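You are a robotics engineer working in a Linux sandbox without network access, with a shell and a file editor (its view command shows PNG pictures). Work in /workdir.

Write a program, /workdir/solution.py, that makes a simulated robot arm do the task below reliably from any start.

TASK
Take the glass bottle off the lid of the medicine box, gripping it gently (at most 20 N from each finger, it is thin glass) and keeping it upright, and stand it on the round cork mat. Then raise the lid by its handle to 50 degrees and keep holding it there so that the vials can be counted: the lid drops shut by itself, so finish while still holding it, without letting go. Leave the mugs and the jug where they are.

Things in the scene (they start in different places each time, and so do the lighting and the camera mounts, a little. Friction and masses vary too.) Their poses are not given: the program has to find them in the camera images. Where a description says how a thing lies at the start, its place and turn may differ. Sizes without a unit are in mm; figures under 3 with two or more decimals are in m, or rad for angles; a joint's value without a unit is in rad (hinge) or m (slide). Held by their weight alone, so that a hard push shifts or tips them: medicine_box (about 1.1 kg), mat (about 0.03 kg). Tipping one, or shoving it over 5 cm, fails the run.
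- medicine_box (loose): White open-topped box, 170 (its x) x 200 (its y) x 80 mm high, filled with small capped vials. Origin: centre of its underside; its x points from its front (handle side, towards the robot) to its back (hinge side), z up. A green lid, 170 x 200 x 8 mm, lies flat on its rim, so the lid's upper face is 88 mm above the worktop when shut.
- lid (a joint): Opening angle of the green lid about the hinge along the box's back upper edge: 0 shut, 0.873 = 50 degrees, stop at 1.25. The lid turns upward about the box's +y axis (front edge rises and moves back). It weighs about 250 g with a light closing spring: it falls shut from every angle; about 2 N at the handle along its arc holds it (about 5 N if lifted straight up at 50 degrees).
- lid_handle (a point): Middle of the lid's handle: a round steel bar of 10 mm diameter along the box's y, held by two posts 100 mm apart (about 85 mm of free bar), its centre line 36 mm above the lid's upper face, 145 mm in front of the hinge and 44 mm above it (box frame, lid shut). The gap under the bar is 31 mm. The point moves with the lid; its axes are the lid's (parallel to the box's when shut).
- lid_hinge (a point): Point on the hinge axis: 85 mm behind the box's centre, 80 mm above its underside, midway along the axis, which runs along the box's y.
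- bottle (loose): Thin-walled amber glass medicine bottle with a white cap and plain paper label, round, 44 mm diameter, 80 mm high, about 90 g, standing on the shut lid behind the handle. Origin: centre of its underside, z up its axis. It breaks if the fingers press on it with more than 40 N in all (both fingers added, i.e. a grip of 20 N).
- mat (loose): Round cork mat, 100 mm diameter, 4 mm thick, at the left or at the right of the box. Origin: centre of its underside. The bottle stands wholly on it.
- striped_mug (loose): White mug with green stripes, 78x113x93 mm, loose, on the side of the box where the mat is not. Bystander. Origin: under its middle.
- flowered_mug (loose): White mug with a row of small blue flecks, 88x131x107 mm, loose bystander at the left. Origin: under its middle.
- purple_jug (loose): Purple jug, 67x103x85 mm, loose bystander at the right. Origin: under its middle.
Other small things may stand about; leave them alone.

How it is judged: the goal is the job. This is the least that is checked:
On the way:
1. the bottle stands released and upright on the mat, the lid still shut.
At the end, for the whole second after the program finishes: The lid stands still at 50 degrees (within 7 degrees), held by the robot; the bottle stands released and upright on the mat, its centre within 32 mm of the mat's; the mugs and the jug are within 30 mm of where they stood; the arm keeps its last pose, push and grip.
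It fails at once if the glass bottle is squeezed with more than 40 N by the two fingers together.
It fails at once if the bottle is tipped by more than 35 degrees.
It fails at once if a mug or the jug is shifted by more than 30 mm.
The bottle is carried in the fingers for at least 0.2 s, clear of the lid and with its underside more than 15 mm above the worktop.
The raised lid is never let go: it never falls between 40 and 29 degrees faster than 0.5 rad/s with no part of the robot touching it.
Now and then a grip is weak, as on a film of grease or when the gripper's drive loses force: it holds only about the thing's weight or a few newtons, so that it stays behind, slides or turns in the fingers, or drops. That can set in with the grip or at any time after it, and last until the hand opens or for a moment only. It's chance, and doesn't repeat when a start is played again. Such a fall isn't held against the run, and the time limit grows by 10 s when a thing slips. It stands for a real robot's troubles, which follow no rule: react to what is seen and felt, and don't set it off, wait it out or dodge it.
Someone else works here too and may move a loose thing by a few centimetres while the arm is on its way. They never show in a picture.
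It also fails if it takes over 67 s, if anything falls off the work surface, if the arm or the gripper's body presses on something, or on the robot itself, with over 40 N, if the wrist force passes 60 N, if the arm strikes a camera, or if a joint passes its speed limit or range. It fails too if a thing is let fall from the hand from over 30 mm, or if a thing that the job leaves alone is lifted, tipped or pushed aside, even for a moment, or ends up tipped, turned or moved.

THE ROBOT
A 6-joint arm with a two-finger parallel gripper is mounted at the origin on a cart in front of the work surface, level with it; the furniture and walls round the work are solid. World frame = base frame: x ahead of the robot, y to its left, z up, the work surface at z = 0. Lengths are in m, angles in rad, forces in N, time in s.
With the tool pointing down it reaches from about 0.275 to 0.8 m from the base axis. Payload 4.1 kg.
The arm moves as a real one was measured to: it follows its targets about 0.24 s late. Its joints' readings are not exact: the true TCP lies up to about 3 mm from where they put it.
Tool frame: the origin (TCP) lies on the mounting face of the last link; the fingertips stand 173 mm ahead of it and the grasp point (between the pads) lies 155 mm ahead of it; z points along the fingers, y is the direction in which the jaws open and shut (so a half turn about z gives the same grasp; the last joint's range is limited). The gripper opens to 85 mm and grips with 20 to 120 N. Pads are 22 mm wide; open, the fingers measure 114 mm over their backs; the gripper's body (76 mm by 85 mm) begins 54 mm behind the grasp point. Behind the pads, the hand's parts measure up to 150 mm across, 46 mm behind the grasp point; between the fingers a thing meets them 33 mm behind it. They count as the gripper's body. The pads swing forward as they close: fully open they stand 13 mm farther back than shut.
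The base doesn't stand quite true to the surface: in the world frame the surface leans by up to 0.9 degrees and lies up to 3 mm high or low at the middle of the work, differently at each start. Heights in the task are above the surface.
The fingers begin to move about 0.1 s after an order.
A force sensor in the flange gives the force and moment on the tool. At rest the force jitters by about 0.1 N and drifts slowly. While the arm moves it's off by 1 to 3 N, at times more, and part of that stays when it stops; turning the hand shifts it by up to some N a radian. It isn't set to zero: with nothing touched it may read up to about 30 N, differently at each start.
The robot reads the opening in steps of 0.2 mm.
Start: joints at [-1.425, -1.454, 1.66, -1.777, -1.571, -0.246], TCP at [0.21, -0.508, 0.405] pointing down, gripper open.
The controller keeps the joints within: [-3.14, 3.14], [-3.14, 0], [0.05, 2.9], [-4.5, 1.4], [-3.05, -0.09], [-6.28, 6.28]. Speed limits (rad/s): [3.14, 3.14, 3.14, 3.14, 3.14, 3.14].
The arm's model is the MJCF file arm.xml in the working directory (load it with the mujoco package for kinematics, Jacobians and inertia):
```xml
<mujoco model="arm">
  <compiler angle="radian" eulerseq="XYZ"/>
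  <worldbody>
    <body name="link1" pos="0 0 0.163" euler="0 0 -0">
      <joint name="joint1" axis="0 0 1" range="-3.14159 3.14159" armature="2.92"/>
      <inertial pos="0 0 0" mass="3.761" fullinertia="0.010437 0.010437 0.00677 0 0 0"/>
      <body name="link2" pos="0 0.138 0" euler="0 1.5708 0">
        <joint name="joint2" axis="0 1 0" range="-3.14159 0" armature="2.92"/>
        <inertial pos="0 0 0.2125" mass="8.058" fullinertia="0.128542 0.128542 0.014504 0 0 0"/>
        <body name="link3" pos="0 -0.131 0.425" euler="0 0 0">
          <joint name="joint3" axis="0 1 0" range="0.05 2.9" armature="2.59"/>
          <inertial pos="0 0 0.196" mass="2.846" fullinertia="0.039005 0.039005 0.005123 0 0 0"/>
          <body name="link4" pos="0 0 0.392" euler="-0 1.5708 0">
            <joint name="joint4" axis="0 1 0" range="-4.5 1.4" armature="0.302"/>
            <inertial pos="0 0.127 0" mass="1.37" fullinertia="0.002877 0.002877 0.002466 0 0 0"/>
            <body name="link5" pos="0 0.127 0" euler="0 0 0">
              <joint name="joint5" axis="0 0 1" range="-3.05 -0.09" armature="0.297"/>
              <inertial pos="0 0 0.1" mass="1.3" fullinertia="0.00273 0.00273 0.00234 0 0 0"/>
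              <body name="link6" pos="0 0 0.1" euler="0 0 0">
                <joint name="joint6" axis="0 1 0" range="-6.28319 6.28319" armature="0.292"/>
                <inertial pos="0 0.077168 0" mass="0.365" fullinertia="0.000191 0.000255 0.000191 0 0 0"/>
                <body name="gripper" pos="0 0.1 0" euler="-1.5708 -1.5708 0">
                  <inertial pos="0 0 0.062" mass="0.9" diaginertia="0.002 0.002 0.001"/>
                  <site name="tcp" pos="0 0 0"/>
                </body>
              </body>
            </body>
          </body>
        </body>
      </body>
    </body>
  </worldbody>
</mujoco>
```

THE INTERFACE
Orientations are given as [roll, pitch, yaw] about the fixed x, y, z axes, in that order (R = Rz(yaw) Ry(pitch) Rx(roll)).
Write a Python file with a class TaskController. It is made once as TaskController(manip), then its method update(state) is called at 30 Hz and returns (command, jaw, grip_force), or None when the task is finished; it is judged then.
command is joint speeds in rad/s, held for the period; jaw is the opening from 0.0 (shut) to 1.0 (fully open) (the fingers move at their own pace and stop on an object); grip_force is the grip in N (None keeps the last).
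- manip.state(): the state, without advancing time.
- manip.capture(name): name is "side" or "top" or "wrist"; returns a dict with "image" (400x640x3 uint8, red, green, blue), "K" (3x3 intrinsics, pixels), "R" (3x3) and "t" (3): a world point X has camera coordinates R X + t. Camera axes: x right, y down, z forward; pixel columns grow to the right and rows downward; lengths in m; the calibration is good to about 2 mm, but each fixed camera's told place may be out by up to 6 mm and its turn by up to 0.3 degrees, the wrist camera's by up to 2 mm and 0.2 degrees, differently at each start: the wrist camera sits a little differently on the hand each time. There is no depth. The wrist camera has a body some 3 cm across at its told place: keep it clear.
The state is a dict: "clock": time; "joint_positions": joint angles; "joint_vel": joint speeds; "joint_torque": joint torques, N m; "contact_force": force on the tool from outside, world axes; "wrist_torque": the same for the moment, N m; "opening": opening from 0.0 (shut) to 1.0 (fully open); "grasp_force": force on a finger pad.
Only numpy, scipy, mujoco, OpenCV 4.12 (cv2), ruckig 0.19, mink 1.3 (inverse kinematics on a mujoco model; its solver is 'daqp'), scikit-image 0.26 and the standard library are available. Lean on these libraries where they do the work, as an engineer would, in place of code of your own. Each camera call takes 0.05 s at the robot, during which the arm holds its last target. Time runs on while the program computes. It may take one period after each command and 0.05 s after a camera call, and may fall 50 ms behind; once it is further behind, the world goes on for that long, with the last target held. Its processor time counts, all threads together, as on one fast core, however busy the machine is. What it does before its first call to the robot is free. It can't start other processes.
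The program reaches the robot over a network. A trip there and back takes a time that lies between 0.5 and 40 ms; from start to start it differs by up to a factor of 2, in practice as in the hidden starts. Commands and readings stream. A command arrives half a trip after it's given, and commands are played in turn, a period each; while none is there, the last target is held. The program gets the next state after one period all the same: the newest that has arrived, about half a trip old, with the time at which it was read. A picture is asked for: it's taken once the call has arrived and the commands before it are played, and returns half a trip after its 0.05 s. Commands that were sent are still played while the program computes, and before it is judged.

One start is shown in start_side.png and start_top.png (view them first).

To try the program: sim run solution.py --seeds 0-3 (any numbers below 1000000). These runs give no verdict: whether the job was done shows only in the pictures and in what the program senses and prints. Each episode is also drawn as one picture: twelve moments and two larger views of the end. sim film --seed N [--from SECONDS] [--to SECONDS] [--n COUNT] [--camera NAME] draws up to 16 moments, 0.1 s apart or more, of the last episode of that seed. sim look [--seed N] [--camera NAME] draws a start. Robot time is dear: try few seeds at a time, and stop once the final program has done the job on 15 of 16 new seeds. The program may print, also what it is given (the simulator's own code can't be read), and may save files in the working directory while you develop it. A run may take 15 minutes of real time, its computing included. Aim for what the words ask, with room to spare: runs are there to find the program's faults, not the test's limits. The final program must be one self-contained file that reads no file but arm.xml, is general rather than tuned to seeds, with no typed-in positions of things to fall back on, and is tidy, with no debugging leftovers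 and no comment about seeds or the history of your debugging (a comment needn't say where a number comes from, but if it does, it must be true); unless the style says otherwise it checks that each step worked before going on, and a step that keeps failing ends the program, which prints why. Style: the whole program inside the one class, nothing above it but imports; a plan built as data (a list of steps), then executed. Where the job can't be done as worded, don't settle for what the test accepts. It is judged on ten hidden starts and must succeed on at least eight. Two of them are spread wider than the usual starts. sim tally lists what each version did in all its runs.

View /workdir/start_side.png

View /workdir/start_top.png

```bash
cd /workdir; ls -la; sim --help; nproc; python -V
```

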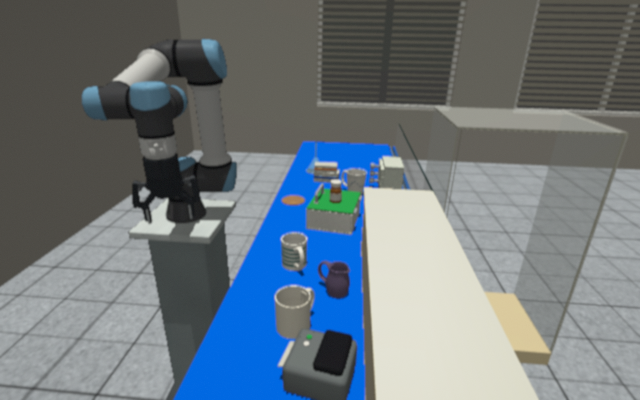

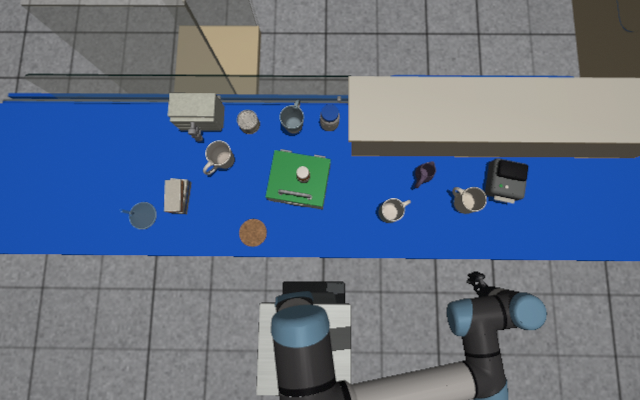

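```text
total 592
drwxr-xr-x  3 agent agent   4096 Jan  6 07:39 .
drwxr-xr-x 23 root  root    4096 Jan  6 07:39 ..
-rw-r--r--  1 agent agent   1903 Jan  1  1970 arm.xml
drwxr-xr-x  2 agent agent   4096 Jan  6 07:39 pics
-rw-r--r--  1 agent agent 302918 Jan  1  1970 start_side.png
-rw-r--r--  1 agent agent 285739 Jan  1  1970 start_top.png
usage: sim [-h] {run,look,film,tally} ...

positional arguments:
  {run,look,film,tally}

options:
  -h, --help            show this help message and exit
4
Python 3.13.15
```

```bash
cd /workdir; for c in run look film tally; do sim $c --help; done; ls pics; sim tally
```

```text
usage: sim run [-h] [--seeds SEEDS] [--film] program

positional arguments:
  program

options:
  -h, --help     show this help message and exit
  --seeds SEEDS
  --film
usage: sim look [-h] [--seed SEED] [--camera CAMERA]

options:
  -h, --help       show this help message and exit
  --seed SEED
  --camera CAMERA
usage: sim film [-h] [--seed SEED] [--from START] [--to STOP] [--n N]
                [--camera CAMERA]

options:
  -h, --help       show this help message and exit
  --seed SEED
  --from START
  --to STOP
  --n N
  --camera CAMERA
usage: sim tally [-h] [program]

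positional arguments:
  program

options:
  -h, --help  show this help message and exit
no runs yet
```

```bash
cd /workdir; for s in 0 1 2 3 4 5; do sim look --seed $s --camera top; done; sim look --seed 0 --camera wrist; ls -la pics
```

```text
picture: /workdir/pics/look_1.png
picture: /workdir/pics/look_2.png
picture: /workdir/pics/look_3.png
picture: /workdir/pics/look_4.png
picture: /workdir/pics/look_5.png
picture: /workdir/pics/look_6.png
picture: /workdir/pics/look_7.png
total 2080
drwxr-xr-x 2 agent agent   4096 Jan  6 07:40 .
drwxr-xr-x 3 agent agent   4096 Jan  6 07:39 ..
-rw-r--r-- 1 agent agent 283888 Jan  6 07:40 look_1.png
-rw-r--r-- 1 agent agent 285175 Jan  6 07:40 look_2.png
-rw-r--r-- 1 agent agent 288532 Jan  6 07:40 look_3.png
-rw-r--r-- 1 agent agent 284785 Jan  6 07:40 look_4.png
-rw-r--r-- 1 agent agent 284742 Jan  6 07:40 look_5.png
-rw-r--r-- 1 agent agent 283472 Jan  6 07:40 look_6.png
-rw-r--r-- 1 agent agent 393806 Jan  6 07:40 look_7.png
```

```bash
cd /workdir; mkdir -p dev; python -c "
import cv2,numpy as np
ims=[cv2.resize(cv2.imread(f'pics/look_{i}.png')[60:280,100:520],None,fx=2,fy=2,interpolation=cv2.INTER_CUBIC) for i in range(1,7)]
cv2.imwrite('dev/m.png',np.vstack([np.hstack(ims[i:i+2]) for i in (0,2,4)]))"
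```

View /workdir/dev/m.png

View /workdir/pics/look_7.png

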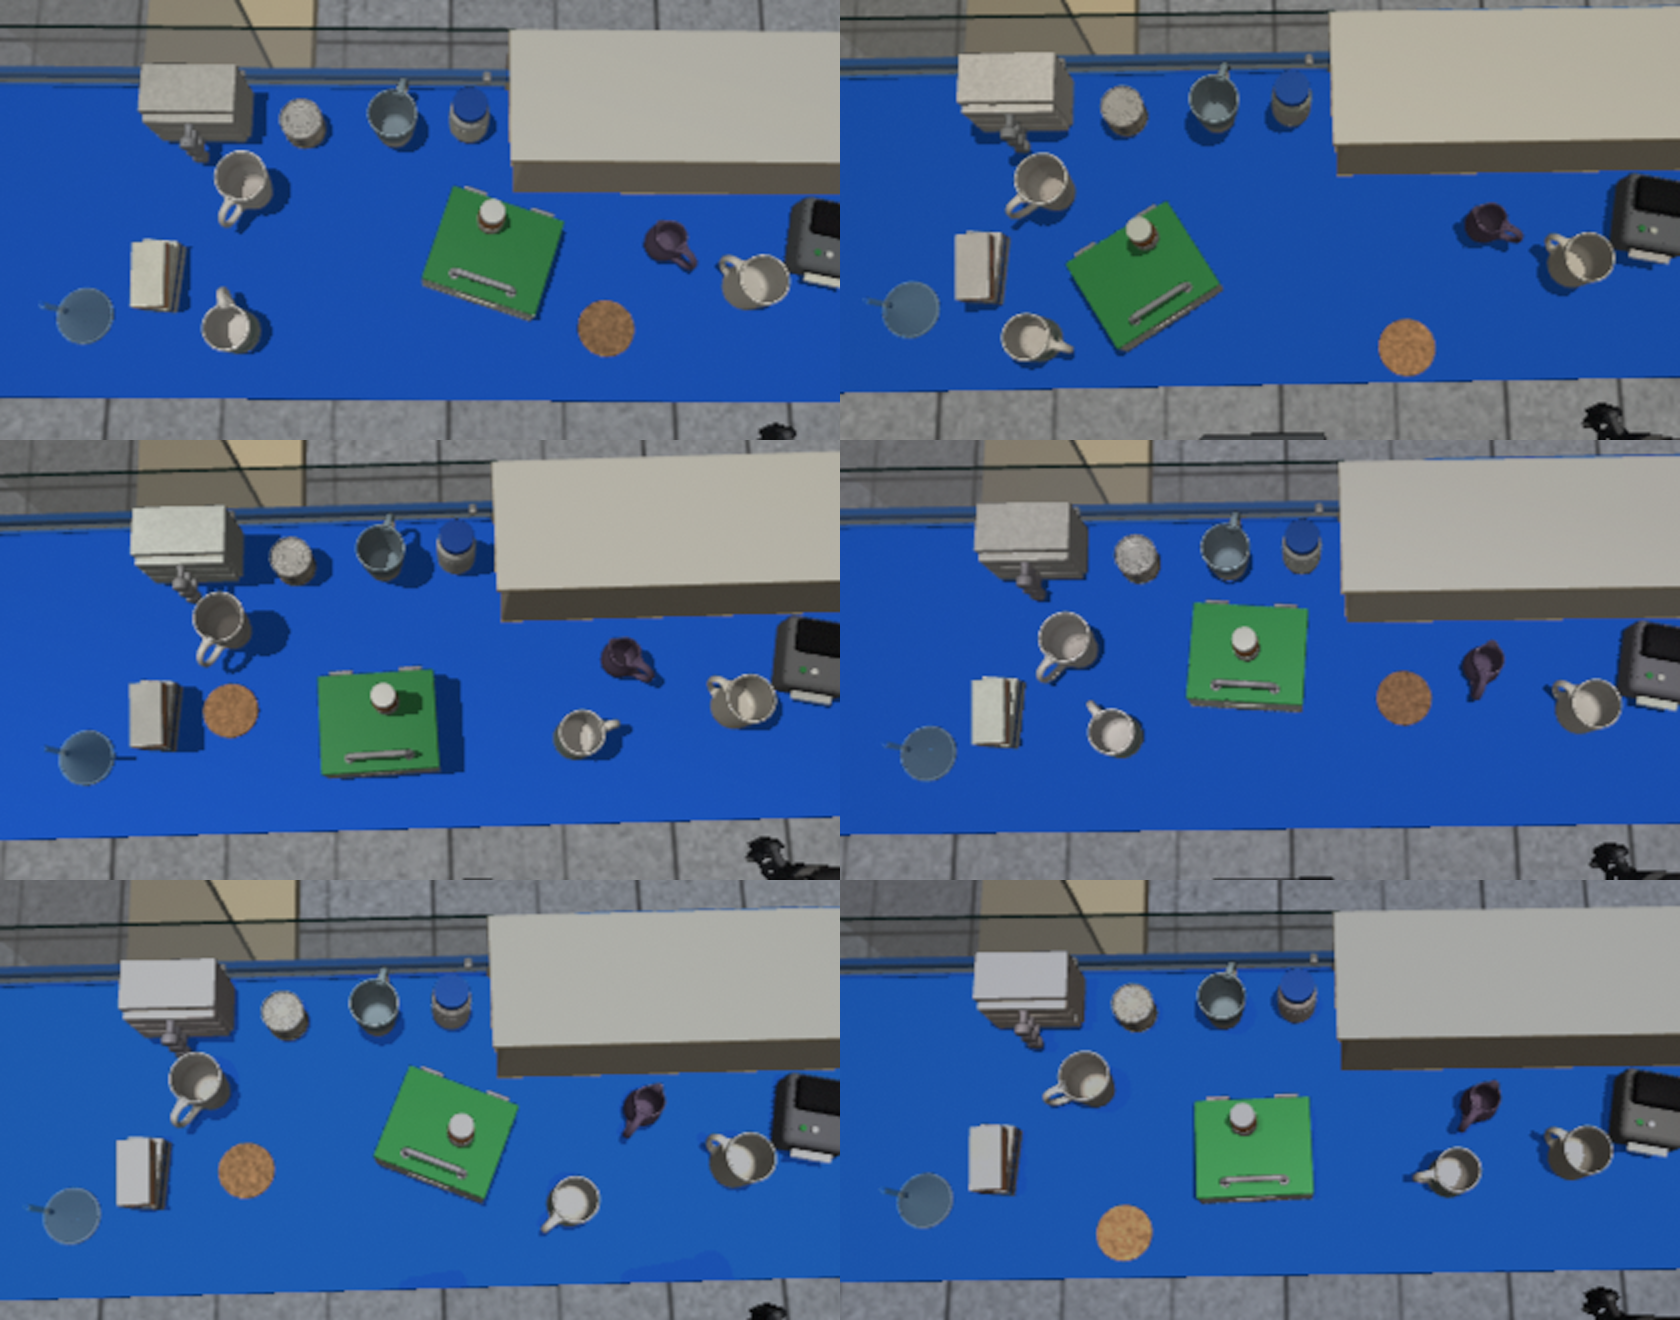

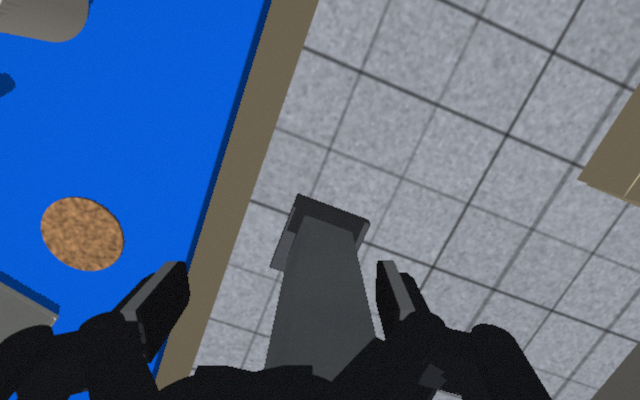

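```bash
cd /workdir; cat > dev/probe.py <<'E'
import numpy as np, mujoco, pickle, time
class TaskController:
    def __init__(s, manip):
        s.m=manip
        st=manip.state()
        d={n:manip.capture(n) for n in ('top','side','wrist')}
        d['state']=st
        pickle.dump(d,open('dev/probe.pkl','wb'))
        np.set_printoptions(precision=4,suppress=True)
        print(st)
        M=mujoco.MjModel.from_xml_path('arm.xml');D=mujoco.MjData(M)
        D.qpos[:]=st['joint_positions'];mujoco.mj_forward(M,D)
        p=D.site_xpos[0];R=D.site_xmat[0].reshape(3,3)
        print(p,R)
        for n in ('top','side','wrist'):
            c=d[n];print(n,list(c),c['K'],c['R'],-c['R'].T@c['t'])
        print('in tool',R.T@(-c['R'].T@c['t']-p),R.T@c['R'].T)
    def update(s,st): return None
E
sim run dev/probe.py --seeds 0
```

```text
seed 0: ran (1.46 s)
  peaks (forces smoothed over 0.04 s; joint_speed as a share of its limit): {'wrist_N': 0.02, 'joint_speed': 0.0}
  printed:
    {'clock': 0.0, 'joint_positions': array([-1.4251, -1.4535,  1.66  , -1.7773, -1.5708, -0.2461]), 'joint_vel': array([ 0.0003, -0.0001, -0.0003, -0.    , -0.0003, -0.    ]), 'joint_torque': array([ -0.1286, -27.5266, -22.697 ,  -2.5547,  -0.0062,   0.0118]), 'contact_force': array([  6.7733,  12.9772, -21.7342]), 'wrist_torque': array([ 0.4196, -0.023 ,  0.1176]), 'grasp_force': 0.0, 'opening': 0.9992622950819672}
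    [ 0.21   -0.5083  0.4047] [[ 0.3819 -0.9242 -0.    ]
     [-0.9242 -0.3819  0.    ]
     [-0.      0.     -1.    ]]
    top ['image', 'K', 'R', 't'] [[394.154    0.     321.9036]
     [  0.     394.154  187.7761]
     [  0.       0.       1.    ]] [[ 0.0026 -1.     -0.006 ]
     [-0.9835 -0.0015 -0.1811]
     [ 0.1811  0.0063 -0.9834]] [ 0.3111 -0.0471  1.3942]
    side ['image', 'K', 'R', 't'] [[375.4802   0.     317.5256]
     [  0.     375.4802 199.001 ]
     [  0.       0.       1.    ]] [[ 0.9984  0.0529 -0.0209]
     [ 0.0013 -0.3888 -0.9213]
     [-0.0568  0.9198 -0.3882]] [ 0.6041 -1.2652  0.6117]
    wrist ['image', 'K', 'R', 't'] [[322.9996   0.     321.9817]
     [  0.     322.9996 197.9057]
     [  0.       0.       1.    ]] [[-0.9246 -0.3808  0.0007]
     [-0.3621  0.8797  0.3082]
     [-0.1179  0.2847 -0.9513]] [ 0.2233 -0.587   0.3741]
    in tool [0.0778 0.0178 0.0306] [[-0.0011 -0.9513 -0.3081]
     [ 1.     -0.0013  0.0003]
     [-0.0007 -0.3081  0.9513]]
1 run
```

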